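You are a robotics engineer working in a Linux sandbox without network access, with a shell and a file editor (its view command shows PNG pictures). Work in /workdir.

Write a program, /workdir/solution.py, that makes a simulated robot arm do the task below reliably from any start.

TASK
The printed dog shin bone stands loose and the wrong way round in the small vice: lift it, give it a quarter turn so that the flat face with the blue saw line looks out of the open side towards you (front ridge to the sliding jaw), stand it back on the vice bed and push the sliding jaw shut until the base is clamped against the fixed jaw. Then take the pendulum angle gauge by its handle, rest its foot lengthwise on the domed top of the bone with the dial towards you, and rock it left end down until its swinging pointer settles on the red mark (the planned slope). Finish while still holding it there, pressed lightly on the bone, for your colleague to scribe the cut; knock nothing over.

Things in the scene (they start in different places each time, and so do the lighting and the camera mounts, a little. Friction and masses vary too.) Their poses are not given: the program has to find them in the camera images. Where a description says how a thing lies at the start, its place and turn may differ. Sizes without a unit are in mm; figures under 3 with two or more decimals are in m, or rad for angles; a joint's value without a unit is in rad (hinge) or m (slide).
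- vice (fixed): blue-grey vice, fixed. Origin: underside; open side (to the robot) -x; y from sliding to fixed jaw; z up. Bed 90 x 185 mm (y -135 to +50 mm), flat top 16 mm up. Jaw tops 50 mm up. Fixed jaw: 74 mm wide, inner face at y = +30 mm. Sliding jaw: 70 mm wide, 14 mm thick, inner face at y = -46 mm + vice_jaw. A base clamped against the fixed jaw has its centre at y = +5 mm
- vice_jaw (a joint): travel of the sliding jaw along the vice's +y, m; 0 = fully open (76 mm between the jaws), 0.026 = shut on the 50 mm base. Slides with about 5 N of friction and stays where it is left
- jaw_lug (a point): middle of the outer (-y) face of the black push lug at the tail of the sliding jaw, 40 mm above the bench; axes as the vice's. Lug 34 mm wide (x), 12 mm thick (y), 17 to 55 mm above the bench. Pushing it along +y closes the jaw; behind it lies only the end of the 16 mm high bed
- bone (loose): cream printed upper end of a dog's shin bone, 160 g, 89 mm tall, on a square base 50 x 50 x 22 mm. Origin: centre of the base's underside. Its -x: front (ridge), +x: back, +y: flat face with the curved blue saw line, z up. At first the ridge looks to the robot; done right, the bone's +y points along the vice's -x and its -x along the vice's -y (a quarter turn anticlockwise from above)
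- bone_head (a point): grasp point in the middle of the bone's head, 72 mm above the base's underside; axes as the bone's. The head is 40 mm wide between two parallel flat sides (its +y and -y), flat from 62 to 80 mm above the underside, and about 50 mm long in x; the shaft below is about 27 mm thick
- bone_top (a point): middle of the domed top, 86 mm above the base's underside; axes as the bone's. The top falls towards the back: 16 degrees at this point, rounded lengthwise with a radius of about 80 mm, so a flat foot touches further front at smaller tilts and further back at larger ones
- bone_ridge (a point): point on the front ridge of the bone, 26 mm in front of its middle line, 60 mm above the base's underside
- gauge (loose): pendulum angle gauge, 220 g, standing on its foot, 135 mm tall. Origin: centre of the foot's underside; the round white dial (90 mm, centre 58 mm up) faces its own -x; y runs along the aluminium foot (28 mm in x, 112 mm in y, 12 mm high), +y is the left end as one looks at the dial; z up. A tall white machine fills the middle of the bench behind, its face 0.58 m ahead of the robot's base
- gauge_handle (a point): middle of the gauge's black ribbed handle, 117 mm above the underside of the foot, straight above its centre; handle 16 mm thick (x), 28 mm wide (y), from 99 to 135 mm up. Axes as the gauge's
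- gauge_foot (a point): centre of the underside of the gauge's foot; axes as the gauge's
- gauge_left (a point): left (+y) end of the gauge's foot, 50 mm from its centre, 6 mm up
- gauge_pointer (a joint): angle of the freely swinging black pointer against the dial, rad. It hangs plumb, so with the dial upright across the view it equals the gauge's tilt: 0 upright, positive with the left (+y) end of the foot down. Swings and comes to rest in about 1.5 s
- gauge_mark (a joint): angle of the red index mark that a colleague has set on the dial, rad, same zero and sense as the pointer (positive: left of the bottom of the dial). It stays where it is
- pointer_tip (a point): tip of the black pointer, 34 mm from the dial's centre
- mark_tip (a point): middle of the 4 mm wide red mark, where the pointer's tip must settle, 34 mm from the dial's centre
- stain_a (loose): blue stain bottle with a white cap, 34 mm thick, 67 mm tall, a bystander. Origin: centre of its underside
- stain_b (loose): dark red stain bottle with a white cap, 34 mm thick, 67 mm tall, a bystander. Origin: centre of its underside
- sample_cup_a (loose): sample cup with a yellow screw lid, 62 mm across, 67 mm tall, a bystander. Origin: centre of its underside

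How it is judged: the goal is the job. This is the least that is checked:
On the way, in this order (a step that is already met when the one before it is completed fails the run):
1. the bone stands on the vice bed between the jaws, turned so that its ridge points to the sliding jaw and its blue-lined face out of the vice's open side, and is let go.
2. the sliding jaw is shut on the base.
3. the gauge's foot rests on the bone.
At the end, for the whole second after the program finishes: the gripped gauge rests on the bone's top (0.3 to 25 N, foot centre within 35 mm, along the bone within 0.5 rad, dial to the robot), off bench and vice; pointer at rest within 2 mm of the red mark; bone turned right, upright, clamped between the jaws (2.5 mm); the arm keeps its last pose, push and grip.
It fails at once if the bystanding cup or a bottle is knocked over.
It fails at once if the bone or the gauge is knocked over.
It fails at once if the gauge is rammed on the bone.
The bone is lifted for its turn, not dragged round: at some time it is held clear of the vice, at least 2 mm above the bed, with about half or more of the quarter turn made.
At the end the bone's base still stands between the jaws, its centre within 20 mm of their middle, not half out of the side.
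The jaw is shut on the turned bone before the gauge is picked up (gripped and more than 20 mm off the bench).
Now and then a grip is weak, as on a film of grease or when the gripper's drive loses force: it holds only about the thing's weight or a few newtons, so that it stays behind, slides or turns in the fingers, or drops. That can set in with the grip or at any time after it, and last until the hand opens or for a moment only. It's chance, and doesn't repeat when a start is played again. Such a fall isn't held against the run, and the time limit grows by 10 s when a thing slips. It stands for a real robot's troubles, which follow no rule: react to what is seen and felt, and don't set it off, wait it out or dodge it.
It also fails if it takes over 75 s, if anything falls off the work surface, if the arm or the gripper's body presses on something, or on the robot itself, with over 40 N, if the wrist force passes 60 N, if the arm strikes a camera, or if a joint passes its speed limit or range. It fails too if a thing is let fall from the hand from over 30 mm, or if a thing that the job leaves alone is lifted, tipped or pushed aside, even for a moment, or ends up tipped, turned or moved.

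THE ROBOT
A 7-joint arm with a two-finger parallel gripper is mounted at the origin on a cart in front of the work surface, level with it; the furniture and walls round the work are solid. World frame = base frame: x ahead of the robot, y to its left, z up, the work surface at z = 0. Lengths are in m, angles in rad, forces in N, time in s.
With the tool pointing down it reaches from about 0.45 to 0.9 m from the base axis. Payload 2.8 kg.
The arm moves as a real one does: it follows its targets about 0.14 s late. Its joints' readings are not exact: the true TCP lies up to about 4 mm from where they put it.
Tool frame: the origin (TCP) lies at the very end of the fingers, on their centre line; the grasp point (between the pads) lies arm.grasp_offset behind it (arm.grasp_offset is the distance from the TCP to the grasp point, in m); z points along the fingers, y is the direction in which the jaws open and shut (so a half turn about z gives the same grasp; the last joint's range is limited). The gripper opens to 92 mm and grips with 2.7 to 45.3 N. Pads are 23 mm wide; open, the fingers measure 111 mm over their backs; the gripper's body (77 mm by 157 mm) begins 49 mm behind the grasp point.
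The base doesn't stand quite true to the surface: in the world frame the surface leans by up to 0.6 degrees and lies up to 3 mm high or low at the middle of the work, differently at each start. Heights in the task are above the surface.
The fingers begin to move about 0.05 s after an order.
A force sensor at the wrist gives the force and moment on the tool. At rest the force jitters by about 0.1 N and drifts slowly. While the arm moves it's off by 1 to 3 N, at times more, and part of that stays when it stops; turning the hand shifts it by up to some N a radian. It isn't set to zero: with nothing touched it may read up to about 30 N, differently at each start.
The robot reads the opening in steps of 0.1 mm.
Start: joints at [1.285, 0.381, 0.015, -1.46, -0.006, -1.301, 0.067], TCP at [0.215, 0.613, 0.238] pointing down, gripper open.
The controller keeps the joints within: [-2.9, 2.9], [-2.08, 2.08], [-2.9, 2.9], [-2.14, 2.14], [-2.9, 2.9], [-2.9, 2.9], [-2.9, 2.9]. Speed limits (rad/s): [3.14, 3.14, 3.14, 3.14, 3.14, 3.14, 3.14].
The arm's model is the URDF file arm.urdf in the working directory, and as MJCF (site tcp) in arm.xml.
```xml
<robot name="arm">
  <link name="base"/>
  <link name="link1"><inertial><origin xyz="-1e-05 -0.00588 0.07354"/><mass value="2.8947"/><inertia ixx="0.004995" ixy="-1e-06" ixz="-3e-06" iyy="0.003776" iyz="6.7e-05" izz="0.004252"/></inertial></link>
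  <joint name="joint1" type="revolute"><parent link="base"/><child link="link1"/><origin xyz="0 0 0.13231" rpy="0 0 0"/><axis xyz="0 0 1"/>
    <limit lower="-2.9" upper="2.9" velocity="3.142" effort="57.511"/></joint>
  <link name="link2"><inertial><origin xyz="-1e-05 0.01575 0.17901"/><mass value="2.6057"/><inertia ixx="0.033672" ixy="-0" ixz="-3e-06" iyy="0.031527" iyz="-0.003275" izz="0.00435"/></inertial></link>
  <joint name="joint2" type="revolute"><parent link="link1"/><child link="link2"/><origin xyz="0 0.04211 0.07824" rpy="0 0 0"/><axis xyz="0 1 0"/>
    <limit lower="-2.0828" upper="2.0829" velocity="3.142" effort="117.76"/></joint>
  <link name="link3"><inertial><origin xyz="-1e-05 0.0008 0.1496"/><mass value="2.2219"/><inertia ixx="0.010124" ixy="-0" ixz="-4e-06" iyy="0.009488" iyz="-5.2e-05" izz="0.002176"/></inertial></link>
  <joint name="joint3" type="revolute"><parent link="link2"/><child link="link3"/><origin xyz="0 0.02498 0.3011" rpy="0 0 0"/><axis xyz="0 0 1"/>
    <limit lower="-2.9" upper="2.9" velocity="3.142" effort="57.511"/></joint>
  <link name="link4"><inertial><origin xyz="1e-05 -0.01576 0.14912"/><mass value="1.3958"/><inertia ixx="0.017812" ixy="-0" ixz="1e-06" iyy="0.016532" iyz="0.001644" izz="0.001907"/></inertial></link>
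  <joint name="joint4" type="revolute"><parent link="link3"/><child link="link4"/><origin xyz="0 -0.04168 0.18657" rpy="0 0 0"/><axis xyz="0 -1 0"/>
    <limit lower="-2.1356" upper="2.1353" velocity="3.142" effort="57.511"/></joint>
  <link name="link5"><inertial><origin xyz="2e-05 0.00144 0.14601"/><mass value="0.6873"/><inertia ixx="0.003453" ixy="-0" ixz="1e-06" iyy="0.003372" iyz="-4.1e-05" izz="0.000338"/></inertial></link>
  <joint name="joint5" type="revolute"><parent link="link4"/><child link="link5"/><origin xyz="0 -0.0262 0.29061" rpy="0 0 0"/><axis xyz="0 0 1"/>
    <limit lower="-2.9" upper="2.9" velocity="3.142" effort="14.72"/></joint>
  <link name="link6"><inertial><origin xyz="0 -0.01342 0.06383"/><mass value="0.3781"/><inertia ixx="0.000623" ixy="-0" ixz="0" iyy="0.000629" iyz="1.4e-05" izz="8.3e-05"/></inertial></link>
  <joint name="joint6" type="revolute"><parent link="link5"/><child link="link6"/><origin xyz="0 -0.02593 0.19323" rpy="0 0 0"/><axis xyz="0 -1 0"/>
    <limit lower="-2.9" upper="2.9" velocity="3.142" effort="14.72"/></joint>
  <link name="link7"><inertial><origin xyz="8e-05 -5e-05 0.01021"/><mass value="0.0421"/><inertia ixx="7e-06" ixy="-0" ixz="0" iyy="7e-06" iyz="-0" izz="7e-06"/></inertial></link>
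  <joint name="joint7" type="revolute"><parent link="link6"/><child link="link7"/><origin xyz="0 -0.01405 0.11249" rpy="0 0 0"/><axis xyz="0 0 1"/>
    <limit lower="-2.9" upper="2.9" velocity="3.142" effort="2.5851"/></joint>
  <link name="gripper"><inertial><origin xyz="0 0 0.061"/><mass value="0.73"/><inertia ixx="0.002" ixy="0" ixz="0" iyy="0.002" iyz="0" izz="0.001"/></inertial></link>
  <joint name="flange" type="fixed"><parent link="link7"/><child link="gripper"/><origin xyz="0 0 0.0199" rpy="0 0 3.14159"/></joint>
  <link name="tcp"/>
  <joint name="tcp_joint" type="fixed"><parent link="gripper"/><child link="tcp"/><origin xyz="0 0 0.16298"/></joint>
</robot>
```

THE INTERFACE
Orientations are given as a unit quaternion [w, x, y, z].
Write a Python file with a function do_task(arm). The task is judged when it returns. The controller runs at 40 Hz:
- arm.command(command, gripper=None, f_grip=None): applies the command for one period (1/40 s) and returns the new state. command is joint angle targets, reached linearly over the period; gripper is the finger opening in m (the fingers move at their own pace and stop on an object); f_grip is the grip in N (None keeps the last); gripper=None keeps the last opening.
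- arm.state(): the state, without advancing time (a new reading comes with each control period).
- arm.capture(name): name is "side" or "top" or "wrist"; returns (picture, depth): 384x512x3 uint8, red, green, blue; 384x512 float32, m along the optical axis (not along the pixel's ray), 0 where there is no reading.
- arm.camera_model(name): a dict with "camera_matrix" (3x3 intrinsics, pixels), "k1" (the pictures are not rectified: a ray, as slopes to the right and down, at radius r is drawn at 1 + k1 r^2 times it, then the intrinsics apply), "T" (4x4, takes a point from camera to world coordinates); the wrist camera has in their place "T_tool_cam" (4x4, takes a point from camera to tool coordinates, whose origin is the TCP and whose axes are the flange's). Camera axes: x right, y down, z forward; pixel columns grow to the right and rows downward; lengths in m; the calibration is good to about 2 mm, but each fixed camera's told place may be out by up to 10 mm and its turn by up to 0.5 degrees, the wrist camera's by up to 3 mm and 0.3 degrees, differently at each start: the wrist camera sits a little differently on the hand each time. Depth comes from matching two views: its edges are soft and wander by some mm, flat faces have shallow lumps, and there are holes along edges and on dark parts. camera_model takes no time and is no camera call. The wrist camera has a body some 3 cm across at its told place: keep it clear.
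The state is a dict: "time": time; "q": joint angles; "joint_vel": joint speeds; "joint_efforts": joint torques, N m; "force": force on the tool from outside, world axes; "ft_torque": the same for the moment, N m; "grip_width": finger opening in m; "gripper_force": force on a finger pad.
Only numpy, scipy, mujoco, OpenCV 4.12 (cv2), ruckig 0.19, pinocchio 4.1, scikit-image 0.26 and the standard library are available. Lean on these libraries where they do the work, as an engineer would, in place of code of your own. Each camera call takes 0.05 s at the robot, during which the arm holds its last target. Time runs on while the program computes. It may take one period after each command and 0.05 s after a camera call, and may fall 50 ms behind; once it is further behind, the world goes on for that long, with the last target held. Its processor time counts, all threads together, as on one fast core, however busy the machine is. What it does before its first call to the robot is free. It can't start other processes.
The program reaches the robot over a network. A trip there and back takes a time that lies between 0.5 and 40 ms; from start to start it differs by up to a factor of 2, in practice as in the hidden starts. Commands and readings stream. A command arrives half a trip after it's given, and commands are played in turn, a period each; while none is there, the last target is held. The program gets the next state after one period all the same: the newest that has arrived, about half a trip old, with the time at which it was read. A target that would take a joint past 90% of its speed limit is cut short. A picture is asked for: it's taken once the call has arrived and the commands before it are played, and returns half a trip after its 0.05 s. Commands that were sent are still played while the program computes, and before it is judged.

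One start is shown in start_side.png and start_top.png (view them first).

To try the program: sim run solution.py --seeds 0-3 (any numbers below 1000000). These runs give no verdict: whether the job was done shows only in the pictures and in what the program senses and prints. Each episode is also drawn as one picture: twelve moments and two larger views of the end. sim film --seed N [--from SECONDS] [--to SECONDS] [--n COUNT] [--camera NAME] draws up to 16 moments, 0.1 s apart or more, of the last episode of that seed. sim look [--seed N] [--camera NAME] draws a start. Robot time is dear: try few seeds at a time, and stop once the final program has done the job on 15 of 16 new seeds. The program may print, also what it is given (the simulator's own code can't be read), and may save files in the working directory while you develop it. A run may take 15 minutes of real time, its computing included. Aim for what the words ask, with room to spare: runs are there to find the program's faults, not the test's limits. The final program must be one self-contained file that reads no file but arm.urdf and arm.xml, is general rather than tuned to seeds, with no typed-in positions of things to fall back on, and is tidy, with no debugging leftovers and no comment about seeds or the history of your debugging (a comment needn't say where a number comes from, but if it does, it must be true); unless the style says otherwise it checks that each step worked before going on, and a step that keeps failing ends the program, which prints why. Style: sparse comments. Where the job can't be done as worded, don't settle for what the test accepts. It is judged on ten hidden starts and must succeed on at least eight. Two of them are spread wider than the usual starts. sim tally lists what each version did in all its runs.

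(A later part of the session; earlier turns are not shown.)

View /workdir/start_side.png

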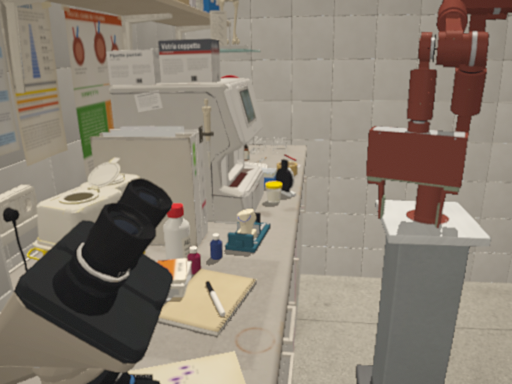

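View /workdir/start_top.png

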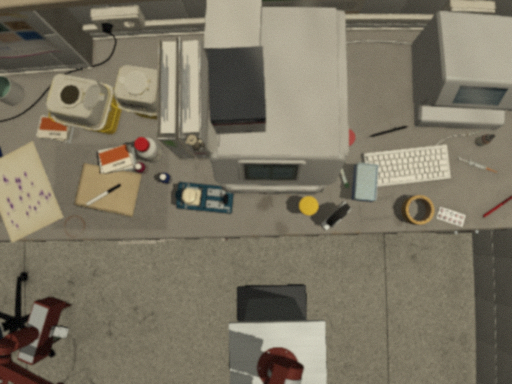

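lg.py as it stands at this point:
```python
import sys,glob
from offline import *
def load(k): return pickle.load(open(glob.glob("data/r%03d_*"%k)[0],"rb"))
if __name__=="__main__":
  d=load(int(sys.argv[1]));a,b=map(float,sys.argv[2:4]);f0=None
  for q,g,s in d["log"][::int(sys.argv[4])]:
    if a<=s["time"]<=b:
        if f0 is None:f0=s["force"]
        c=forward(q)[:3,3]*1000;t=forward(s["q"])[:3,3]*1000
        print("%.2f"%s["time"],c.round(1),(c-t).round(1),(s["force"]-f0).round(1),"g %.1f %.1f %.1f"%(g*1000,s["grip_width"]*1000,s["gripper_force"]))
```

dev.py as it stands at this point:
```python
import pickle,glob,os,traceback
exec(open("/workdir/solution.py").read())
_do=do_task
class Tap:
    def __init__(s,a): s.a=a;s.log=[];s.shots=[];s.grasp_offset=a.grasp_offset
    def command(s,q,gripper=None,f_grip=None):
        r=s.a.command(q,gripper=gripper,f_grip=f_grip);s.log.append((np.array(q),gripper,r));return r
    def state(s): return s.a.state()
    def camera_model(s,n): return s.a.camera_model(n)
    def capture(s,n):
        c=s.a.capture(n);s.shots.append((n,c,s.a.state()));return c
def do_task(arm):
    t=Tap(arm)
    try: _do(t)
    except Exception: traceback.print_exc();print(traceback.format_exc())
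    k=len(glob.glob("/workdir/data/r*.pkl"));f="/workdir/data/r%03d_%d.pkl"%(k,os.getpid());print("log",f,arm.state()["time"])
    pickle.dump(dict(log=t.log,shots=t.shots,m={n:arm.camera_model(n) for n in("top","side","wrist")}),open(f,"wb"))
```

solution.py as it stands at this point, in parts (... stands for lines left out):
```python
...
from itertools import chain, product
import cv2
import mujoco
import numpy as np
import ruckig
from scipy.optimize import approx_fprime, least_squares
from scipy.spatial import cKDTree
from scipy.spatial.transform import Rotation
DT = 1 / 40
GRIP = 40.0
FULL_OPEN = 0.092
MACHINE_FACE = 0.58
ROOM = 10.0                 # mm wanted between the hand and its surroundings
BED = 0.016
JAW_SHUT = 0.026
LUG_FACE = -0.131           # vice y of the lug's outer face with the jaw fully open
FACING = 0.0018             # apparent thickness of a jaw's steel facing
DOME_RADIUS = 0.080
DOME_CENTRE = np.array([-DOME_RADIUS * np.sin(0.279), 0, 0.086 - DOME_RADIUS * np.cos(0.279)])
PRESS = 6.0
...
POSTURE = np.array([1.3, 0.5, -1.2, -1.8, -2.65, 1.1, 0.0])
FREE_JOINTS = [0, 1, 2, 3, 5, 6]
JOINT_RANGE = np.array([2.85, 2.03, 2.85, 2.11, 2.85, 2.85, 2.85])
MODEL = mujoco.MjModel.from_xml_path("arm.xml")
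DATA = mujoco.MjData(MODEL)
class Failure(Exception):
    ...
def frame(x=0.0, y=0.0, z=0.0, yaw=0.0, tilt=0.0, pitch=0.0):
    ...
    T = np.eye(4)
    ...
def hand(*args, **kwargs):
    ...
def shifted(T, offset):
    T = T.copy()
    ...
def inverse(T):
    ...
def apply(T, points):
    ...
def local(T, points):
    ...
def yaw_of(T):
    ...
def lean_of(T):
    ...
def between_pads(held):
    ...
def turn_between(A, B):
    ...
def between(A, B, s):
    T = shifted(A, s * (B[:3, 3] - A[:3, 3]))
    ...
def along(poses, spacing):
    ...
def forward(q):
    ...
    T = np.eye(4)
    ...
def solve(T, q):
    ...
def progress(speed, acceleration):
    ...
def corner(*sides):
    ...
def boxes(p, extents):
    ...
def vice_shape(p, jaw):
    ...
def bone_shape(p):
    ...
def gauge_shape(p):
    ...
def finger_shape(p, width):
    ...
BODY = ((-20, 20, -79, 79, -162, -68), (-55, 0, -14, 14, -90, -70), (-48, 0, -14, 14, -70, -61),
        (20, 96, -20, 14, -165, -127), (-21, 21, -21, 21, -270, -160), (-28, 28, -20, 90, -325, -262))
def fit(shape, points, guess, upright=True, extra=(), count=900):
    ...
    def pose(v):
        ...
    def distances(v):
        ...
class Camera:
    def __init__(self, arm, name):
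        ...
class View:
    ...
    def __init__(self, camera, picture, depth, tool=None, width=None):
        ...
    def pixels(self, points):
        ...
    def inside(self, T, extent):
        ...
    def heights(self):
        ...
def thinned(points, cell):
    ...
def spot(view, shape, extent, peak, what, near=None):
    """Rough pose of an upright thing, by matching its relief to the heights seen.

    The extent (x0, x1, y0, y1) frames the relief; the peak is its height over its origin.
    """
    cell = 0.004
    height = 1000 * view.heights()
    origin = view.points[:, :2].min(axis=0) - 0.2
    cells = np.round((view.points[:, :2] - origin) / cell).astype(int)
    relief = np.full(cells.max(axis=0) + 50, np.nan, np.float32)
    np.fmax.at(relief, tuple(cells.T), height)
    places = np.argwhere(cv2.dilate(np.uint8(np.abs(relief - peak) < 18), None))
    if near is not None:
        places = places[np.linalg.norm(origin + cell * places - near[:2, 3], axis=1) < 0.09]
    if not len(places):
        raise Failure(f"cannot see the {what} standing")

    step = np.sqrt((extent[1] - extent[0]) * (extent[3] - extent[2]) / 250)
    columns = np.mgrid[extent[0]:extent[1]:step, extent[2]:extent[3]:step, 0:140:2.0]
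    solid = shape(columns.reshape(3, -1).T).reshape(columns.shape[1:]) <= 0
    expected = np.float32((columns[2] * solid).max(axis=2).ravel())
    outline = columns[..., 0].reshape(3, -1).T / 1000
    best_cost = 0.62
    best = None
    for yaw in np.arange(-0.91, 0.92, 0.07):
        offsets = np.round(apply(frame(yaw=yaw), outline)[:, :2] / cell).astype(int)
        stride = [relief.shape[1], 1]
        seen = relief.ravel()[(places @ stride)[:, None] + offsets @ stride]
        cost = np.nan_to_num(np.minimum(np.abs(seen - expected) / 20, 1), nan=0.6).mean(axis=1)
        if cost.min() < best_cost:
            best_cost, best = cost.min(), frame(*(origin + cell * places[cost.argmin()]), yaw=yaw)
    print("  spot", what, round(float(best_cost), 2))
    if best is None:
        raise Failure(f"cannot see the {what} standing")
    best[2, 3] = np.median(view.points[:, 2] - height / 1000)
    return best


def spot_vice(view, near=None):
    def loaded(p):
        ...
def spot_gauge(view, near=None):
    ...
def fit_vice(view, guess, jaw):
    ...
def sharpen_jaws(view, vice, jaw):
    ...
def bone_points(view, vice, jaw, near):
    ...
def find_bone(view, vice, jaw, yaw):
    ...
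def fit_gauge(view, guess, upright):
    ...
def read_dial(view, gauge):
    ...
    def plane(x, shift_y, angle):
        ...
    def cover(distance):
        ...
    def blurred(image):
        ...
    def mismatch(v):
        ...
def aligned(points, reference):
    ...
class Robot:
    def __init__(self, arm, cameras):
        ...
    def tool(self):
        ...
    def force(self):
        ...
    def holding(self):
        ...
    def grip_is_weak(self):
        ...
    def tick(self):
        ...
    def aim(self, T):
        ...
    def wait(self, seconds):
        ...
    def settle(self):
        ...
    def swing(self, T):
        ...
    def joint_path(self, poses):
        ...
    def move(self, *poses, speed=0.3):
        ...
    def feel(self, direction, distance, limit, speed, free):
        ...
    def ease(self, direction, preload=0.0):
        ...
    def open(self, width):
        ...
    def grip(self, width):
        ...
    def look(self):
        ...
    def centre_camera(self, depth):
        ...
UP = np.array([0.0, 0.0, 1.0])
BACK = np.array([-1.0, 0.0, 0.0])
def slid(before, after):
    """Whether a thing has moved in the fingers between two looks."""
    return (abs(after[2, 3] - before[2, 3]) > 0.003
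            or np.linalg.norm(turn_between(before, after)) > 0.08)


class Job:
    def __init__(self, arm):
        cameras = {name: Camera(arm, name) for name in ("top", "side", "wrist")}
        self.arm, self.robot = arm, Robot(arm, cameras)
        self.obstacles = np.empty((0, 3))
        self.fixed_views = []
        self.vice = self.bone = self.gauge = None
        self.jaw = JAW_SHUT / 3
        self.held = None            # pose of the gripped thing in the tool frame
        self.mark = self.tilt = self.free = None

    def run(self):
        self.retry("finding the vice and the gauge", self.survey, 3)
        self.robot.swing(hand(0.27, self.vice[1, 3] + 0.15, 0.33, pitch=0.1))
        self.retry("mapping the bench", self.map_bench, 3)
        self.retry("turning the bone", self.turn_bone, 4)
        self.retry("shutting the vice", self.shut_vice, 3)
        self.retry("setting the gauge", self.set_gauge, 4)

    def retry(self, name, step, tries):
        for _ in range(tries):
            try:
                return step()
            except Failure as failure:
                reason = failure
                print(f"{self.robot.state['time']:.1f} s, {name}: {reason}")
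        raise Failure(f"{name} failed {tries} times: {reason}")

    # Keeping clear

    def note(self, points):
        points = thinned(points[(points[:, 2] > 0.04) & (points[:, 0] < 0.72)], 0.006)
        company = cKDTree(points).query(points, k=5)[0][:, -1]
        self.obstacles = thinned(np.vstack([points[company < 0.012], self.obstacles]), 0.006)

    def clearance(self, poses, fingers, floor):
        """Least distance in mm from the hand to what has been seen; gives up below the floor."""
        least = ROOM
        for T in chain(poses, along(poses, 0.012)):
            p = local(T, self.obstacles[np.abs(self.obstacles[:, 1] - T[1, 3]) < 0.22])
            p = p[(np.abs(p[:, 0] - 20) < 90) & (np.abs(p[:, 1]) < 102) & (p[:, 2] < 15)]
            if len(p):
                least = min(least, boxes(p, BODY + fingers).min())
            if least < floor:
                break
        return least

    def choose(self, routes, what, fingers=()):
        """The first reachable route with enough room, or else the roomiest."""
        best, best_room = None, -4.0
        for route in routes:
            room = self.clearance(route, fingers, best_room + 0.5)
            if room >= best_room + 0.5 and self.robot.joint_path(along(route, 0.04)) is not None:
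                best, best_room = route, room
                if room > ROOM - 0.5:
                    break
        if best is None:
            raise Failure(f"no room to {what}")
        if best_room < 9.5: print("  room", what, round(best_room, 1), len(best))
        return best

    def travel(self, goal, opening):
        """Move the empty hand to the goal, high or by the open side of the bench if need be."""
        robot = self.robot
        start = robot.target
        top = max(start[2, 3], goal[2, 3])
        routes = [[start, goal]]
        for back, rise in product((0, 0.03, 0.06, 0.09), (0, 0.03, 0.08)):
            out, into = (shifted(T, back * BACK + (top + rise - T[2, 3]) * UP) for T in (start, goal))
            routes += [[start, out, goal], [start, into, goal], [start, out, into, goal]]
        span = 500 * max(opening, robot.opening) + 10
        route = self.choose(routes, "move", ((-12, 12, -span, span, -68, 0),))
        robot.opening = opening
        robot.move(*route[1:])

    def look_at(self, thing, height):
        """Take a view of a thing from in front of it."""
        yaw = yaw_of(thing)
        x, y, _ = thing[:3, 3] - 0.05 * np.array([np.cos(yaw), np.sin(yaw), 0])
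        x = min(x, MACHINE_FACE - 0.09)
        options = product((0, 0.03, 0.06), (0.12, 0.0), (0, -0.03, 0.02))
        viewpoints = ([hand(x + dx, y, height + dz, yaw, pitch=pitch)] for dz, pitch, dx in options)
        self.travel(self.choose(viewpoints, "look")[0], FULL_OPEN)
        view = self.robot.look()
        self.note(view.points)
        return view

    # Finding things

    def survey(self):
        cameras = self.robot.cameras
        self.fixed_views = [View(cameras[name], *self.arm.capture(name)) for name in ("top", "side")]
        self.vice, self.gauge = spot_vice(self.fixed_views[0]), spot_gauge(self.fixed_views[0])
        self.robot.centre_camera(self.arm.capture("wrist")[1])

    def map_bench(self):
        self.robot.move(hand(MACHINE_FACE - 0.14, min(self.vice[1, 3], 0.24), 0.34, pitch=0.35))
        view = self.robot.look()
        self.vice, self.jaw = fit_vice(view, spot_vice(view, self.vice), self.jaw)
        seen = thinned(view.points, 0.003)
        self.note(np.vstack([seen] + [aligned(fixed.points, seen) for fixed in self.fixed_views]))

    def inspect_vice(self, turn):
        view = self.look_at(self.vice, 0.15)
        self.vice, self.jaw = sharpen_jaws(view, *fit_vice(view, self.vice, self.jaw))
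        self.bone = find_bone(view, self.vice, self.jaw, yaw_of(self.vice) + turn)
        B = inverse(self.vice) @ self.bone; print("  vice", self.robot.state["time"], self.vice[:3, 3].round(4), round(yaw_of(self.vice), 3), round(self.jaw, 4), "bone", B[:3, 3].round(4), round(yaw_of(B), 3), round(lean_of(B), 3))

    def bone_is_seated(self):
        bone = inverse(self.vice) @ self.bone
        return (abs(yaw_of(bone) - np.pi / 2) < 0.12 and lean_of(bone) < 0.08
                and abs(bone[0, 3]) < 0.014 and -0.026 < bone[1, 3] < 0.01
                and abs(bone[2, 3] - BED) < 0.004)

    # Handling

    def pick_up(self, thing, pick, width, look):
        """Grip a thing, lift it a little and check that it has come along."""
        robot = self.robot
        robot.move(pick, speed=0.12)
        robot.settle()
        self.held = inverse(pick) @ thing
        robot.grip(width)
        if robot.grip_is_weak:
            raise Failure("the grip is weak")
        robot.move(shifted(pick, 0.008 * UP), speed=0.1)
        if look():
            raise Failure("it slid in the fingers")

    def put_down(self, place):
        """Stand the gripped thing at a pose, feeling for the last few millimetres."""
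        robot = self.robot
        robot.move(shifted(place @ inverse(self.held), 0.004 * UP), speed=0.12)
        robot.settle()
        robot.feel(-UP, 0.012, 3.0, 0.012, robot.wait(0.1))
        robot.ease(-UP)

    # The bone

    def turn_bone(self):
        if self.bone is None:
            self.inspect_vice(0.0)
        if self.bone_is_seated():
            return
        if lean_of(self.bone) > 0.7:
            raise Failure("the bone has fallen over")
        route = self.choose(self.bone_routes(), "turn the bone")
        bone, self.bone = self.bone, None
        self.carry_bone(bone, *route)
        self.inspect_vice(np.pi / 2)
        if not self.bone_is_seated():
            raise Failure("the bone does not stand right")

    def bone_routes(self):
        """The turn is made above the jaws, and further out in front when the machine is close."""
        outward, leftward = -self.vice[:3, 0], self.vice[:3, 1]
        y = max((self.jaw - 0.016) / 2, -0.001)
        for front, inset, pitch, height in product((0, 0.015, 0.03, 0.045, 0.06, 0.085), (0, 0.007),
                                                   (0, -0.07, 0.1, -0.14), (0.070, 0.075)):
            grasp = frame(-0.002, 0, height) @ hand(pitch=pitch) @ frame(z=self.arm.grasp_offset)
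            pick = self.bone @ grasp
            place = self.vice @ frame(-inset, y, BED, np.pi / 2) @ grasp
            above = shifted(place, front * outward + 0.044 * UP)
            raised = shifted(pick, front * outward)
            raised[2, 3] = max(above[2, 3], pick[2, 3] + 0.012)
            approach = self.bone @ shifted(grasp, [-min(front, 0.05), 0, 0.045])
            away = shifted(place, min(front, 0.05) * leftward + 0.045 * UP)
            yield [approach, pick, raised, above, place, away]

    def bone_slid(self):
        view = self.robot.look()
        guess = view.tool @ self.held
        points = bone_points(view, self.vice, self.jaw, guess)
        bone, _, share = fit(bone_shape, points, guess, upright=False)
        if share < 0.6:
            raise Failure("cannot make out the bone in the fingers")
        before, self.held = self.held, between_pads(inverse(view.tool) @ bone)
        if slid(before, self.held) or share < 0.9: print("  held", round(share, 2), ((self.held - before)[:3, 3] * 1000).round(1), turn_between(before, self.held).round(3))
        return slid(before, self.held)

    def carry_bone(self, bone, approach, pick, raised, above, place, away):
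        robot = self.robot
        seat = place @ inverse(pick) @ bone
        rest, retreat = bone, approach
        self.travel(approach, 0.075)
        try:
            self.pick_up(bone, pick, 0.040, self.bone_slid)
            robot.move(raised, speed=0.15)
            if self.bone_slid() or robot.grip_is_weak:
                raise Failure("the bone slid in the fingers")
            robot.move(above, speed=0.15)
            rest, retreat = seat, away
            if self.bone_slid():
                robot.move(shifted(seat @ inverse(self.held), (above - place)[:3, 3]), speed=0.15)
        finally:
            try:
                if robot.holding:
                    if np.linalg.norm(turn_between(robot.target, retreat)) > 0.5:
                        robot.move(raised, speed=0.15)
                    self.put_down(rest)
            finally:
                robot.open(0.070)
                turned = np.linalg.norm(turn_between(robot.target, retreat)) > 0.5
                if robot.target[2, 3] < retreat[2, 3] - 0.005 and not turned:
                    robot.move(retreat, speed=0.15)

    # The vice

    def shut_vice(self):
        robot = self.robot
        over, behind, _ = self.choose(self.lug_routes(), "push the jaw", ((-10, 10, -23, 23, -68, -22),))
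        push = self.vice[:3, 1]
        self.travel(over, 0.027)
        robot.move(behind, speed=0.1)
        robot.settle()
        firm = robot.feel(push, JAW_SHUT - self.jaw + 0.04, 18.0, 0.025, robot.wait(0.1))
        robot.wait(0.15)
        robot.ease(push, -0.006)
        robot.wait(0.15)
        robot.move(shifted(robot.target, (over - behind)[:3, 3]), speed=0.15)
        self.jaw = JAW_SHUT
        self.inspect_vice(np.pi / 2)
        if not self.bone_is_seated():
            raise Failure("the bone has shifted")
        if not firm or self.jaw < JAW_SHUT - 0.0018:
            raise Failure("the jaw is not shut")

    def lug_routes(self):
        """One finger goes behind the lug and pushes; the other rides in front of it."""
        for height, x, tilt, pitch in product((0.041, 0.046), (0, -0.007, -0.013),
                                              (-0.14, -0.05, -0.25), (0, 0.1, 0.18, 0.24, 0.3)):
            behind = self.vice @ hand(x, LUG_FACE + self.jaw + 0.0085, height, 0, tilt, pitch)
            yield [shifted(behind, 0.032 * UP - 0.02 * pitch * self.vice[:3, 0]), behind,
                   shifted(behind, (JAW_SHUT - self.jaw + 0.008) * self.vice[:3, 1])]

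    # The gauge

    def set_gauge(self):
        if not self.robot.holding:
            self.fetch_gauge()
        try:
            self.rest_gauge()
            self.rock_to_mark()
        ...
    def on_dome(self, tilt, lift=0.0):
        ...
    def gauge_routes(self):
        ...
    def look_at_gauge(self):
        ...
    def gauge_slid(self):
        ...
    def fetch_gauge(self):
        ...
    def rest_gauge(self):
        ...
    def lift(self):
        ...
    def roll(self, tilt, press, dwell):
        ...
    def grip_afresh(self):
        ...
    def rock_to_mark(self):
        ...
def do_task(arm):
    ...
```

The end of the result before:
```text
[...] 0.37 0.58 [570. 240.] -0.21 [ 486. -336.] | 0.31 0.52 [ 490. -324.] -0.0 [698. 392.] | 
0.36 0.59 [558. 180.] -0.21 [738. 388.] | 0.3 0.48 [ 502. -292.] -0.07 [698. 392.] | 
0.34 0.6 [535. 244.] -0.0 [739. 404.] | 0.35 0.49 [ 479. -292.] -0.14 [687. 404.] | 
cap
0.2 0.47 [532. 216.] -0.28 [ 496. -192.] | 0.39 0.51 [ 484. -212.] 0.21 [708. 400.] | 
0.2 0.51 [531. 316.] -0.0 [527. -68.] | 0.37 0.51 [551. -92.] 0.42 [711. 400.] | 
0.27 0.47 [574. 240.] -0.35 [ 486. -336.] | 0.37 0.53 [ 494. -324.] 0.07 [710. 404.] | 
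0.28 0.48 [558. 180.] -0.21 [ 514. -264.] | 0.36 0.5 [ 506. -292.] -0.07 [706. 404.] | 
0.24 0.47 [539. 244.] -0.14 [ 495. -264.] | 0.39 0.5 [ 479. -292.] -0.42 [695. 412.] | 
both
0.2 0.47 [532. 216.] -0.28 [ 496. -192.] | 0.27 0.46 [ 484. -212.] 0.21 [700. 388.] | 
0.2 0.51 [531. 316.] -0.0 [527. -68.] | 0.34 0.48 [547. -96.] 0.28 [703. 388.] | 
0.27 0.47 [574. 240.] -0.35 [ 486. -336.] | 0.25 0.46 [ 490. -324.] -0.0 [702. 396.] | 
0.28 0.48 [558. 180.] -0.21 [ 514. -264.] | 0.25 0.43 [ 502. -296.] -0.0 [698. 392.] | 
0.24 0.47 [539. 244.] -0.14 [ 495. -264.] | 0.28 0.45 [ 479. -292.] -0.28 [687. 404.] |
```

```bash
cd /workdir; python - <<'E'
s=open("solution.py").read()
a='''    if near is not None:
        places ='''
assert a in s
s=s.replace(a,'''    places = places[origin[0] + cell * places[:, 0] < MACHINE_FACE + 0.08]
'''+a)
open("solution.py","w").write(s)
E
cat > sweep.py <<'E'
from lg import *
import io,contextlib
d=load(2);cams={n:Camera(A(d["m"]),n) for n in d["m"]}
W=[(c,s) for n,c,s in d["shots"] if n=="wrist"]
V=[View(cams["wrist"],*c,forward(s["q"]),s["grip_width"]) for c,s in W]
seen=thinned(V[1].points,.003);pts=np.vstack([seen]+[aligned(View(cams[n],*c).points,seen) for n,c,s in d["shots"][:2]])
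pts=pts[((pts[:,0]>.56)&(abs(pts[:,1])<.172)&(pts[:,2]>.06))|(pts[:,0]>.66)]
g=np.mgrid[-60:60:4,-140:70:4,0:140:4.].reshape(3,-1).T
surf=lambda f:g[abs(f(g))<1.5]/1000
SV,SB,SG=surf(lambda p:vice_shape(p,9)),surf(bone_shape),surf(gauge_shape)
class FR(Robot):
    def __init__(s): s.q=POSTURE.copy();s.opening=.092;s.target=forward(s.q);s.qs=[]
    def move(s,*ps,speed=0):
        for T in ps:
            p=s.joint_path(along([s.target,T],.02))
            if p is None: raise Failure("reach")
            s.q=p[-1];s.target=T;s.qs.append(p)
    def look(s):
        class v: points=np.array([[0.7,.5,.05]]*9)
        return v
rng=np.random.default_rng(int(sys.argv[1]));Q=[]
for it in range(int(sys.argv[2])):
    J=Job.__new__(Job);J.robot=R=FR();J.arm=type("a",(),dict(grasp_offset=.0115));J.obstacles=np.empty((0,3));J.jaw=.009
    y=rng.uniform(.15,.38);x=rng.uniform(.485,.562 if y<.26 else .62);J.vice=frame(x,y,.003,rng.uniform(-.33,.15));J.bone=J.vice@frame(rng.uniform(-.005,.005),-.003,.016,rng.uniform(-.1,.1))
    J.gauge=frame(rng.uniform(.455,.555),rng.uniform(-.42,min(.06,y-.22)),.003,rng.uniform(-.75,.75));J.mark=rng.uniform(.1,.45)
    J.note(np.vstack([pts,apply(J.vice,SV),apply(J.bone,SB),apply(J.gauge,SG)]))
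    b=io.StringIO();t=time.process_time()
    try:
      with contextlib.redirect_stdout(b):
        R.target=hand(0.27, y + 0.15, 0.33, pitch=0.1);R.q=solve(R.target,POSTURE);R.move(hand(.44,min(y,.24),.34,pitch=.35))
        J.look_at(J.vice,.15);r=J.choose(J.bone_routes(),"bone");J.travel(r[0],.075);R.move(*r[1:]);J.bone=J.vice@frame(0,.005,.016,np.pi/2);J.note(apply(J.bone,SB))
        J.look_at(J.vice,.15);r=J.choose(J.lug_routes(),"lug",((-10, 10, -23, 23, -68, -22),));J.travel(r[0],.027);R.move(*r[1:]);R.move(shifted(r[2],.025*J.vice[:3,1]));R.move(shifted(r[0],.012*J.vice[:3,1]))
        J.look_at(J.vice,.15);J.look_at(J.gauge,.18);r=J.choose(J.gauge_routes(),"gauge");J.travel(r[0],.06);R.move(*r[1:])
      Q+=R.qs;res="ok"
    except Failure as e: res="FAIL "+str(e)
    o=b.getvalue().replace("\n","").replace("  room","")
    if res!="ok" or any(float(w)<5 for w in o.split() if "." in w): print(res,"v",J.vice[:2,3],round(yaw_of(J.vice),2),"g",J.gauge[:2,3],round(yaw_of(J.gauge),2),round(J.mark,2),o,"%.1fs"%(time.process_time()-t))
Q=np.vstack(Q);print(Q.min(0),Q.max(0))
E
for i in 1 2 3 4; do OMP_NUM_THREADS=1 python sweep.py $i 50 > sw$i.txt & done; wait; cat sw?.txt
```

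```text
ok v [0.613 0.268] -0.26 g [ 0.497 -0.033] -0.14 0.29  bone 5.4 6 move 5.4 2 lug -3.1 3 move 3.7 2 move 3.9 2 0.6s
ok v [0.543 0.156] -0.07 g [ 0.485 -0.258] -0.55 0.24  bone 4.6 6 0.7s
ok v [0.591 0.266] -0.19 g [0.47 0.03] -0.15 0.2  lug 3.8 3 0.2s
FAIL no room to move v [0.594 0.289] -0.03 g [ 0.458 -0.206] -0.19 0.27  lug -0.0 3 0.2s
[-0.484  0.207 -1.9   -2.105 -2.65   0.486 -1.897] [ 2.29   1.068 -0.324 -1.23  -2.65   1.496  0.686]
ok v [0.565 0.269] 0.08 g [ 0.516 -0.031] -0.0 0.34  lug -1.6 3 move 1.2 2 move 2.8 3 0.3s
ok v [0.556 0.218] 0.05 g [ 0.456 -0.074] -0.58 0.12  lug 2.2 3 0.8s
ok v [0.519 0.198] -0.18 g [ 0.546 -0.037] -0.66 0.17  gauge 3.9 6 0.5s
ok v [0.56  0.162] -0.03 g [ 0.517 -0.28 ] -0.08 0.38  bone 0.2 6 move 5.9 3 lug 4.1 3 gauge 5.3 6 0.7s
ok v [0.574 0.261] -0.07 g [ 0.527 -0.165] 0.2 0.27  lug 3.7 3 0.4s
ok v [0.561 0.236] 0.02 g [ 0.475 -0.414] 0.61 0.18  lug 1.2 3 0.5s
[-0.603  0.199 -1.902 -2.109 -2.65   0.471 -1.854] [ 2.292  1.143 -0.271 -0.91  -2.65   1.596  0.686]
ok v [0.609 0.28 ] -0.23 g [ 0.551 -0.121] 0.16 0.44  lug -0.9 3 move 6.4 2 move 6.6 2 0.4s
ok v [0.544 0.19 ] 0.12 g [ 0.461 -0.258] 0.52 0.18  lug 3.2 3 0.7s
ok v [0.547 0.153] -0.12 g [ 0.483 -0.107] -0.43 0.29  bone -0.2 6 gauge 7.0 6 0.9s
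FAIL no room to lug v [0.593 0.336] 0.11 g [ 0.511 -0.329] 0.0 0.42  0.1s
ok v [0.546 0.17 ] -0.32 g [ 0.533 -0.283] -0.46 0.4  bone 1.3 6 0.9s
[-0.593  0.21  -1.907 -2.101 -2.65   0.472 -1.798] [ 2.295  1.11  -0.239 -0.976 -2.65   1.512  0.677]
FAIL no room to lug v [0.607 0.275] -0.1 g [ 0.553 -0.244] 0.7 0.43  0.2s
FAIL no room to lug v [0.618 0.341] 0.01 g [ 0.53  -0.235] 0.64 0.37  0.2s
FAIL no room to lug v [0.616 0.331] -0.01 g [ 0.457 -0.095] 0.75 0.27  bone 8.4 6 move 8.4 2 0.3s
ok v [0.576 0.274] 0.06 g [0.477 0.011] 0.01 0.42  lug -2.0 3 move -3.3 2 move -3.4 2 0.3s
FAIL no room to lug v [0.584 0.311] 0.13 g [ 0.484 -0.026] -0.41 0.26  0.1s
FAIL no room to lug v [0.619 0.327] 0.01 g [0.549 0.024] -0.37 0.19  bone 5.1 6 0.3s
ok v [0.614 0.357] 0.02 g [ 0.539 -0.263] 0.39 0.37  lug -2.0 3 0.4s
FAIL no room to move v [0.598 0.292] -0.01 g [ 0.488 -0.326] 0.61 0.29  lug -2.5 3 0.1s
FAIL no room to lug v [0.61  0.318] 0.05 g [0.531 0.039] -0.09 0.35  0.2s
ok v [0.612 0.281] -0.18 g [0.471 0.018] -0.4 0.1  bone 8.5 6 lug -3.1 3 move -3.4 2 move -3.2 2 0.5s
ok v [0.616 0.3  ] -0.26 g [ 0.526 -0.029] -0.68 0.17  bone 4.9 6 move 5.3 2 lug 6.8 3 move 8.7 2 0.7s
ok v [0.559 0.236] 0.04 g [ 0.495 -0.071] -0.38 0.19  lug 1.8 3 0.5s
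ok v [0.596 0.361] -0.03 g [ 0.548 -0.202] -0.68 0.18  gauge 4.0 6 0.3s
ok v [0.601 0.286] -0.11 g [ 0.486 -0.291] 0.12 0.28  lug -1.7 3 move -2.4 2 move -2.3 2 0.4s
[-0.615  0.212 -1.901 -2.108 -2.65   0.449 -1.82 ] [ 2.291  1.086 -0.253 -1.095 -2.65   1.538  0.676]
```

```bash
cd /workdir; python - <<'E'
s=open("solution.py").read()
i=s.index("    def lug_routes");j=s.index("    # The gauge\n")
s=s[:i]+'''    def lug_routes(self):
        """One finger pushes the lug while the other rides in front of it. If the machine hems the
        lug in, the leading finger pushes on the near end of the jaw instead."""
        spots = [(x, LUG_FACE + 0.0085, z) for z in (0.041, 0.046) for x in (0, -0.007, -0.013)]
        spots += [(-0.029, -0.088, z) for z in (0.036, 0.041)]
        for (x, y, z), tilt, pitch in product(spots, (-0.14, -0.05, -0.25), (0, 0.1, 0.18, 0.24, 0.3)):
            behind = self.vice @ hand(x, y + self.jaw, z, 0, tilt, pitch)
            yield [shifted(behind, (0.073 - z) * UP - 0.02 * pitch * self.vice[:3, 0]), behind,
                   shifted(behind, (JAW_SHUT - self.jaw + 0.008) * self.vice[:3, 1])]

'''+s[j:]
s=s.replace("best, best_room = None, -4.0","best, best_room = None, -6.0")
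open("solution.py","w").write(s)
E
for i in 1 2 3 4; do OMP_NUM_THREADS=1 python sweep.py $i 50 > sw$i.txt & done; wait; cat sw?.txt
python - <<'E'
s=open("/workdir/dev.py").read()
s=s.replace('    k=len(glob','''    if t.log:
        f0=np.array(arm.state()["force"]);q,g,_=t.log[-1];F=[t.command(q,g,40.)["force"][2]-f0[2] for i in range(50)];print("after",np.round(F[4::5],1))
    k=len(glob''')
open("/workdir/dev.py","w").write(s)
E
sim run dev.py --seeds 9,32,23,20
```

```text
ok v [0.613 0.268] -0.26 g [ 0.497 -0.033] -0.14 0.29  bone 5.4 6 move 5.4 2 move 9.3 2 move 2.9 2 0.7s
ok v [0.543 0.156] -0.07 g [ 0.485 -0.258] -0.55 0.24  bone 4.6 6 0.7s
ok v [0.566 0.325] 0.11 g [ 0.463 -0.186] -0.43 0.15  move 5.1 3 move -2.7 2 0.3s
ok v [0.591 0.266] -0.19 g [0.47 0.03] -0.15 0.2  move 8.7 2 move 1.1 2 0.3s
ok v [0.594 0.289] -0.03 g [ 0.458 -0.206] -0.19 0.27  move 4.3 2 move -1.5 2 0.4s
[-0.484  0.207 -1.9   -2.105 -2.65   0.486 -1.897] [ 2.29   1.068 -0.324 -1.23  -2.65   1.496  0.686]
ok v [0.565 0.269] 0.08 g [ 0.516 -0.031] -0.0 0.34  move 3.7 2 move -2.2 2 0.3s
ok v [0.556 0.218] 0.05 g [ 0.456 -0.074] -0.58 0.12  move 4.7 3 move -2.4 2 0.8s
ok v [0.519 0.198] -0.18 g [ 0.546 -0.037] -0.66 0.17  gauge 3.9 6 0.4s
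ok v [0.56  0.162] -0.03 g [ 0.517 -0.28 ] -0.08 0.38  bone 0.2 6 move 5.9 3 move 5.1 3 move -2.3 2 gauge 5.3 6 0.8s
ok v [0.548 0.178] -0.0 g [ 0.528 -0.192] 0.62 0.42  move 5.4 3 move -2.2 2 1.0s
ok v [0.574 0.261] -0.07 g [ 0.527 -0.165] 0.2 0.27  move 4.7 2 move -1.6 2 0.5s
ok v [0.561 0.236] 0.02 g [ 0.475 -0.414] 0.61 0.18  move -0.6 2 0.6s
ok v [0.598 0.281] -0.25 g [ 0.537 -0.062] -0.09 0.12  move 5.8 2 move 0.5 2 0.5s
[-0.603  0.199 -1.902 -2.109 -2.65   0.48  -1.854] [ 2.292  1.143 -0.271 -0.91  -2.65   1.596  0.686]
ok v [0.609 0.28 ] -0.23 g [ 0.551 -0.121] 0.16 0.44  move 1.0 2 0.4s
ok v [0.544 0.19 ] 0.12 g [ 0.461 -0.258] 0.52 0.18  move 7.0 3 move -0.6 2 0.8s
ok v [0.547 0.153] -0.12 g [ 0.483 -0.107] -0.43 0.29  bone -0.2 6 gauge 7.0 6 0.8s
ok v [0.593 0.336] 0.11 g [ 0.511 -0.329] 0.0 0.42  move 8.5 3 move -0.1 2 0.4s
ok v [0.597 0.266] -0.24 g [ 0.476 -0.084] -0.3 0.14  move 8.1 2 move 1.2 2 0.5s
ok v [0.546 0.17 ] -0.32 g [ 0.533 -0.283] -0.46 0.4  bone 1.3 6 0.9s
[-0.593  0.21  -1.907 -2.101 -2.65   0.472 -1.798] [ 2.295  1.11  -0.239 -0.976 -2.65   1.512  0.677]
ok v [0.607 0.275] -0.1 g [ 0.553 -0.244] 0.7 0.43  move 4.2 2 move 1.0 2 0.5s
ok v [0.576 0.263] -0.1 g [ 0.532 -0.332] -0.06 0.23  move 7.1 3 move 0.5 2 0.4s
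ok v [0.618 0.341] 0.01 g [ 0.53  -0.235] 0.64 0.37  move 6.4 2 move 2.6 2 0.6s
ok v [0.616 0.331] -0.01 g [ 0.457 -0.095] 0.75 0.27  bone 8.4 6 move 8.4 2 move 3.8 3 move -2.7 2 0.6s
ok v [0.576 0.274] 0.06 g [0.477 0.011] 0.01 0.42  move 7.5 3 move 0.9 2 0.3s
ok v [0.584 0.311] 0.13 g [ 0.484 -0.026] -0.41 0.26  lug 7.4 3 move 3.0 3 move -2.2 2 0.3s
ok v [0.619 0.327] 0.01 g [0.549 0.024] -0.37 0.19  bone 5.1 6 lug 3.1 3 move 4.5 2 move -0.7 2 0.6s
ok v [0.614 0.357] 0.02 g [ 0.539 -0.263] 0.39 0.37  move 6.7 2 move 0.2 2 0.6s
ok v [0.598 0.292] -0.01 g [ 0.488 -0.326] 0.61 0.29  move 6.4 3 move -1.5 2 0.5s
ok v [0.61  0.318] 0.05 g [0.531 0.039] -0.09 0.35  lug 1.7 3 move 6.2 2 move 2.8 2 0.5s
ok v [0.612 0.281] -0.18 g [0.471 0.018] -0.4 0.1  bone 8.5 6 move 4.7 2 move -1.0 2 0.5s
ok v [0.616 0.3  ] -0.26 g [ 0.526 -0.029] -0.68 0.17  bone 4.9 6 move 5.3 2 move 5.8 2 move -0.6 2 0.6s
ok v [0.559 0.236] 0.04 g [ 0.495 -0.071] -0.38 0.19  move 5.9 3 move 0.9 3 0.5s
ok v [0.596 0.361] -0.03 g [ 0.548 -0.202] -0.68 0.18  gauge 4.0 6 0.3s
ok v [0.601 0.286] -0.11 g [ 0.486 -0.291] 0.12 0.28  move 3.8 2 move -2.5 2 0.5s
[-0.615  0.204 -1.901 -2.108 -2.65   0.445 -1.82 ] [ 2.291  1.086 -0.128 -1.095 -2.65   1.538  0.676]
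seed 9: ran (29.66 s, 0.82 s of it while the program computed)
  peaks (forces smoothed over 0.04 s; joint_speed as a share of its limit): {'wrist_N': 22.7, 'joint_speed': 0.77}
  printed:
      spot vice 0.28
      spot gauge 0.46
      spot vice 0.24
      vice 5.4083 [0.5195 0.3135 0.0009] 0.011 0.0043 bone [-0.0045 -0.0029  0.0152] -0.047 0.014
      vice 16.1167 [0.5195 0.3128 0.0007] 0.009 0.0041 bone [ 0.0008 -0.0005  0.0151] 1.574 0.026
      vice 23.9083 [0.5197 0.3124 0.0008] 0.009 0.0284 bone [0.001  0.0072 0.0149] 1.554 0.024
      spot gauge 0.36
    26.2 s, setting the gauge: cannot make out the gauge
      spot gauge 0.38
    26.5 s, setting the gauge: cannot make out the gauge
      spot gauge 0.38
    26.7 s, setting the gauge: cannot make out the gauge
      spot gauge 0.38
    27.0 s, setting the gauge: cannot make out the gauge
    Stopped: setting the gauge failed 4 times: cannot make out the gauge
    after [-0.  -0.   0.1  0.1  0.   0.1  0.1 -0.  -0.   0. ]
    log /workdir/data/r006_2689.pkl 28.3417
seed 32: ran (50.36 s, 1.12 s of it while the program computed)
  peaks (forces smoothed over 0.04 s; joint_speed as a share of its limit): {'wrist_N': 29.63, 'joint_speed': 0.77}
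  printed:
      spot vice 0.32
      spot gauge 0.45
      spot vice 0.27
      vice 5.375 [0.5942 0.2983 0.003 ] 0.028 0.0075 bone [0.0006 0.0009 0.0159] -0.068 0.018
      vice 16.375 [0.5942 0.2972 0.003 ] 0.028 0.0076 bone [ 0.0024 -0.0012  0.0156] 1.555 0.012
      room push the jaw 9.3 3
      room move 0.5 3
      vice 23.4917 [0.5938 0.298  0.0029] 0.027 0.0266 bone [0.0024 0.0062 0.0155] 1.549 0.012
      spot gauge 0.28
      gauge 26.2167 [ 0.4705 -0.2801  0.0027] 0.243 10.62
    32.2 s, setting the gauge: the grip is weak
      spot gauge 0.28
      gauge 33.1833 [ 0.4702 -0.2805  0.0027] 0.238 10.43
      touch 43.0667 0.8
      dial 47.0083 [10.43  9.12 10.05] 5.1 0.3
      dial 47.75 [10.43  9.22 10.19] 5.1 0.3
    Done: the gauge rests on the clamped bone with its pointer on the mark.
    after [-0.1  0.  -0.  -0.1  0.  -0.   0.1 -0.1 -0.1 -0.1]
    log /workdir/data/r009_2690.pkl 49.0
seed 23: ran (41.7 s, 0.76 s of it while the program computed)
  peaks (forces smoothed over 0.04 s; joint_speed as a share of its limit): {'wrist_N': 22.12, 'joint_speed': 0.8}
  printed:
      spot vice 0.27
      spot gauge 0.38
      spot vice 0.23
      vice 5.35 [0.5414 0.3186 0.004 ] 0.027 0.0074 bone [-0.0028 -0.0037  0.0151] 0.029 0.011
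      vice 16.35 [0.5415 0.3182 0.0039] 0.026 0.0074 bone [ 0.0025 -0.0008  0.0151] 1.552 0.019
      room move 8.8 3
      vice 24.0833 [0.5416 0.3175 0.0039] 0.026 0.0273 bone [0.0026 0.0064 0.015 ] 1.583 0.013
      spot gauge 0.29
      gauge 26.0917 [0.5228 0.033  0.0053] 0.646 14.13
      touch 34.8833 0.3
      dial 38.85 [14.13 12.8  13.76] 5.5 0.4
      dial 39.125 [14.13 12.82 13.95] 5.5 0.4
    Done: the gauge rests on the clamped bone with its pointer on the mark.
    after [-0.1 -0.   0.   0.1 -0.   0.2  0.1  0.1  0.1  0.1]
    log /workdir/data/r008_2692.pkl 40.375
seed 20: ran (41.46 s, 0.8 s of it while the program computed)
  peaks (forces smoothed over 0.04 s; joint_speed as a share of its limit): {'wrist_N': 26.38, 'joint_speed': 0.8}
  printed:
      spot vice 0.34
      spot gauge 0.44
      spot vice 0.29
      vice 5.2083 [0.5466 0.2727 0.0018] 0.042 0.0125 bone [ 0.0011 -0.0025  0.0152] 0.001 0.028
      vice 16.0 [0.547  0.2715 0.0017] 0.041 0.0125 bone [ 0.0024 -0.0019  0.0152] 1.564 0.009
      vice 23.5083 [0.5468 0.2716 0.0018] 0.041 0.028 bone [0.0023 0.0077 0.015 ] 1.566 0.012
      spot gauge 0.29
      gauge 26.0833 [ 0.4748 -0.2456  0.004 ] -0.349 13.83
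      touch 34.725 0.3
      dial 38.625 [13.83 12.65 13.77] 5.5 0.3
      dial 38.8917 [13.83 12.65 13.78] 5.7 0.3
    Done: the gauge rests on the clamped bone with its pointer on the mark.
    after [-0.   0.1 -0.1 -0.1 -0.2 -0.2  0.  -0.2 -0.2 -0.1]
    log /workdir/data/r007_2691.pkl 40.1417
seed 9 drawn, picture: /workdir/pics/film_14_9.png
seed 20 drawn, picture: /workdir/pics/film_14_20.png
seed 23 drawn, picture: /workdir/pics/film_14_23.png
seed 32 drawn, picture: /workdir/pics/film_14_32.png
4 run
```

```bash
cd /workdir; cat > v20.py <<'E'
from lg import *
d=load(6);cams={n:Camera(A(d["m"]),n) for n in d["m"]}
W=[(c,s) for n,c,s in d["shots"] if n=="wrist"]
R=Robot.__new__(Robot);R.cameras=cams;R.state=W[0][1];R.centre_camera(W[0][0][1])
v=[View(cams["wrist"],*c,forward(s["q"]),s["grip_width"]) for c,s in W][-1]
g=spot_gauge(v);print(g,yaw_of(g))
for ext in((-32,32,-66,66,4,150),(-22,18,-60,60,4,145)):
    G,_,sh=fit(gauge_shape,v.inside(g,ext),g,True,count=1500);print(G[:3,3],yaw_of(G),sh,np.degrees(read_dial(v,G)))
cv2.imwrite("m.png",cv2.resize(v.picture[...,::-1],None,fx=2,fy=2))
E
python v20.py; python lg.py 9 27.5 33 4
```

View /workdir/m.png

```text
  spot gauge 0.38
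[[ 0.882 -0.471  0.     0.539]
 [ 0.471  0.882  0.    -0.098]
 [ 0.     0.     1.     0.002]
 [ 0.     0.     0.     1.   ]] 0.489999999999999
27.58 [ 456.3 -283.7  140.7] [ 4.6  1.7 -9.9] [0. 0. 0.] g 60.0 60.0 0.0
27.68 [ 461.7 -282.3  131.3] [  6.7   2.  -14.2] [-0.4  0.1  0.4] g 60.0 60.0 0.0
27.78 [ 466.9 -281.   122.3] [  7.2   1.9 -15.2] [-0.4  0.2  0.1] g 60.0 60.0 0.0
27.88 [ 470.7 -280.1  115.8] [  5.9   1.5 -12.8] [-0.4 -0.2  0.2] g 60.0 60.0 0.0
27.98 [ 472.7 -279.6  112.3] [ 3.7  0.8 -8.6] [0.6 0.1 0.5] g 60.0 60.0 0.0
28.08 [ 473.1 -279.5  111.5] [ 1.4  0.1 -4.1] [ 0.4  0.4 -0.2] g 60.0 60.0 0.0
28.18 [ 473.1 -279.5  111.5] [ 0.2 -0.2 -1.5] [0.1 0.3 0.2] g 60.0 60.0 0.0
28.28 [ 473.1 -279.5  111.5] [-0.1 -0.1 -0.7] [-0.1  0.3 -0.1] g 58.5 60.0 0.0
28.38 [ 473.1 -279.5  111.5] [-0.1 -0.  -0.4] [-0.3  0.4  0.2] g 52.5 58.4 0.0
28.48 [ 473.1 -279.5  111.5] [-0.1  0.  -0.2] [-0.2  0.2  0.2] g 46.5 53.1 0.0
28.58 [ 473.1 -279.5  111.5] [-0.1  0.  -0.1] [-0.1  0.4  0.2] g 40.5 47.1 0.0
28.68 [ 473.1 -279.5  111.5] [-0.  -0.  -0.1] [-0.2  0.3  0.1] g 34.5 41.1 0.0
28.78 [ 473.1 -279.5  111.5] [-0. -0. -0.] [-0.   0.4  0.1] g 28.5 35.1 0.0
28.88 [ 473.1 -279.5  111.5] [-0. -0. -0.] [-0.   0.4  0.2] g 0.0 29.1 0.0
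28.98 [ 473.1 -279.5  111.5] [-0.1 -0.  -0. ] [-0.1  0.5  0.6] g 0.0 27.8 40.0
29.08 [ 473.1 -279.5  111.5] [-0.1 -0.  -0. ] [-0.2  0.2  0.3] g 0.0 27.8 40.0
29.18 [ 473.1 -279.5  111.6] [-0.1 -0.   0. ] [0.  0.2 0.1] g 0.0 28.0 6.3
29.28 [ 473.1 -279.5  112.8] [-0.  -0.   1.2] [0.  0.2 0.2] g 0.0 28.0 5.5
29.38 [ 473.1 -279.5  114.8] [ 0.  -0.1  3.2] [ 0.4 -0.  -0.2] g 0.0 28.0 5.5
29.48 [ 473.1 -279.5  115.5] [ 1.1 -0.6  3.7] [ 0.2  0.1 -0.5] g 0.0 28.0 5.5
29.58 [ 473.1 -279.5  115.5] [ 1.4 -0.8  2.8] [-0.   0.4 -0.2] g 0.0 28.0 5.5
29.68 [ 473.1 -279.5  115.5] [ 1.  -0.8  2.1] [-0.1  0.4 -0.3] g 0.0 28.0 5.5
29.78 [ 473.1 -279.5  115.5] [ 0.4 -1.   1.7] [-0.1  0.4 -0.2] g 0.0 28.0 5.5
29.88 [ 473.1 -279.5  115.2] [ 0.  -1.1  0.9] [-0.   0.4 -0.3] g 0.0 28.0 5.5
29.98 [ 473.1 -279.5  114. ] [-0.2 -1.1 -0.7] [ 0.1  0.2 -0.2] g 0.0 28.0 5.5
30.08 [ 473.1 -279.5  112.8] [-0.5 -0.9 -1.9] [-0.4  0.5  0.4] g 0.0 28.0 5.5
30.18 [ 473.1 -279.5  111.6] [-1.1 -0.2 -2.9] [-0.2  0.4  0.7] g 0.0 28.0 5.5
30.28 [ 473.1 -279.5  110.4] [-1.7  0.3 -3.6] [0.1 0.5 0.8] g 0.0 28.0 5.5
30.38 [ 473.1 -279.5  109.2] [-1.4  0.4 -3.6] [0.3 0.6 0.7] g 0.0 28.0 5.5
30.48 [ 473.1 -279.5  108. ] [-0.9  0.5 -3.6] [0.2 0.3 0.6] g 0.0 28.0 5.5
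30.58 [ 473.1 -279.5  106.8] [-0.6  0.6 -3.5] [0.2 0.1 0.7] g 0.0 28.0 5.5
30.68 [ 473.1 -279.5  105.6] [-0.2  0.7 -3.1] [0.1 0.4 0.7] g 0.0 28.0 5.5
30.78 [ 473.1 -279.5  104.4] [ 0.1  0.8 -2.6] [0.3 0.1 0.9] g 0.0 28.0 5.5
30.88 [ 473.1 -279.5  106.3] [0.2 0.8 0.8] [0.1 0.3 0.6] g 0.0 28.0 5.5
30.98 [ 473.1 -279.5  106.3] [0.4 0.8 1.2] [ 0.1 -0.1 -0.2] g 35.5 27.8 40.0
31.08 [ 473.1 -279.5  106.3] [0.7 0.3 1.2] [-0.1  0.3  0.1] g 45.5 34.8 0.0
31.18 [ 473.1 -279.5  106.3] [ 0.8 -0.   1.1] [-0.1  0.4  0.1] g 55.5 44.4 0.0
31.28 [ 473.1 -279.5  106.3] [ 0.9 -0.2  1. ] [-0.1  0.2  0.2] g 60.0 54.2 0.0
31.38 [ 473.1 -279.5  106.3] [ 0.8 -0.4  1.1] [-0.1  0.4  0.2] g 60.0 59.3 0.0
31.48 [ 472.3 -279.7  107.9] [ 0.  -0.8  2.6] [-0.2  0.3  0.1] g 60.0 59.9 0.0
31.58 [ 469.7 -280.3  113. ] [-2.3 -1.3  7. ] [ 0.1  0.3 -0.1] g 60.0 60.0 0.0
31.68 [ 465.2 -281.5  121.8] [-5.  -2.  12.7] [0.7 0.4 0. ] g 60.0 60.0 0.0
31.78 [ 459.6 -282.8  132.7] [-7.3 -2.3 16.3] [ 0.   0.5 -0.1] g 60.0 60.0 0.0
31.88 [ 454.3 -284.1  142.9] [-7.8 -2.2 16.6] [0.2 0.3 0.2] g 60.0 60.0 0.0
31.98 [ 450.8 -285.   149.8] [-6.3 -1.7 13.2] [ 0.2 -0.5 -0.1] g 60.0 60.0 0.0
32.08 [ 449.1 -285.4  153. ] [-3.8 -1.   7.9] [0.1 0.2 0.2] g 60.0 60.0 0.0
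32.18 [ 448.9 -285.5  153.5] [-1.5 -0.4  3.2] [0.1 0.1 0.3] g 60.0 60.0 0.0
32.28 [ 448.4 -285.6  154. ] [-0.9 -0.3  1.5] [0.1 0.2 0.3] g 92.0 61.9 0.0
32.38 [ 445.1 -286.4  157.2] [-3.4 -1.1  3.6] [ 0.2  0.4 -0.3] g 92.0 81.6 0.0
32.48 [ 438.4 -288.1  163.9] [-7.6 -1.6  7. ] [ 0.1  0.2 -0.4] g 92.0 90.4 0.0
32.58 [ 430.5 -290.   171.5] [-10.4  -2.3   9.9] [ 0.2  0.3 -0.2] g 92.0 91.4 0.0
32.68 [ 424.5 -291.5  177.4] [-9.6 -2.   9.3] [-0.2  0.1  0.2] g 92.0 91.5 0.0
32.78 [ 422.2 -292.1  179.8] [-5.9 -1.3  5.2] [0.2 0.1 0.6] g 92.0 91.6 0.0
32.88 [ 421.9 -292.2  180. ] [-3.2 -1.6  1.2] [0.1 0.4 0.8] g 92.0 91.6 0.0
32.98 [ 421.9 -292.2  180. ] [-1.7 -1.5 -0.2] [-0.   0.3  0.3] g 92.0 91.6 0.0
Traceback (most recent call last):
  File "/workdir/v20.py", line 8, in <module>
    G,_,sh=fit(gauge_shape,v.inside(g,ext),g,True,count=1500);print(G[:3,3],yaw_of(G),sh,np.degrees(read_dial(v,G)))
                                                                                                    ~~~~~~~~~^^^^^
  File "/workdir/solution.py", line 445, in read_dial
    raise Failure("cannot read the dial")
solution.Failure: cannot read the dial
```

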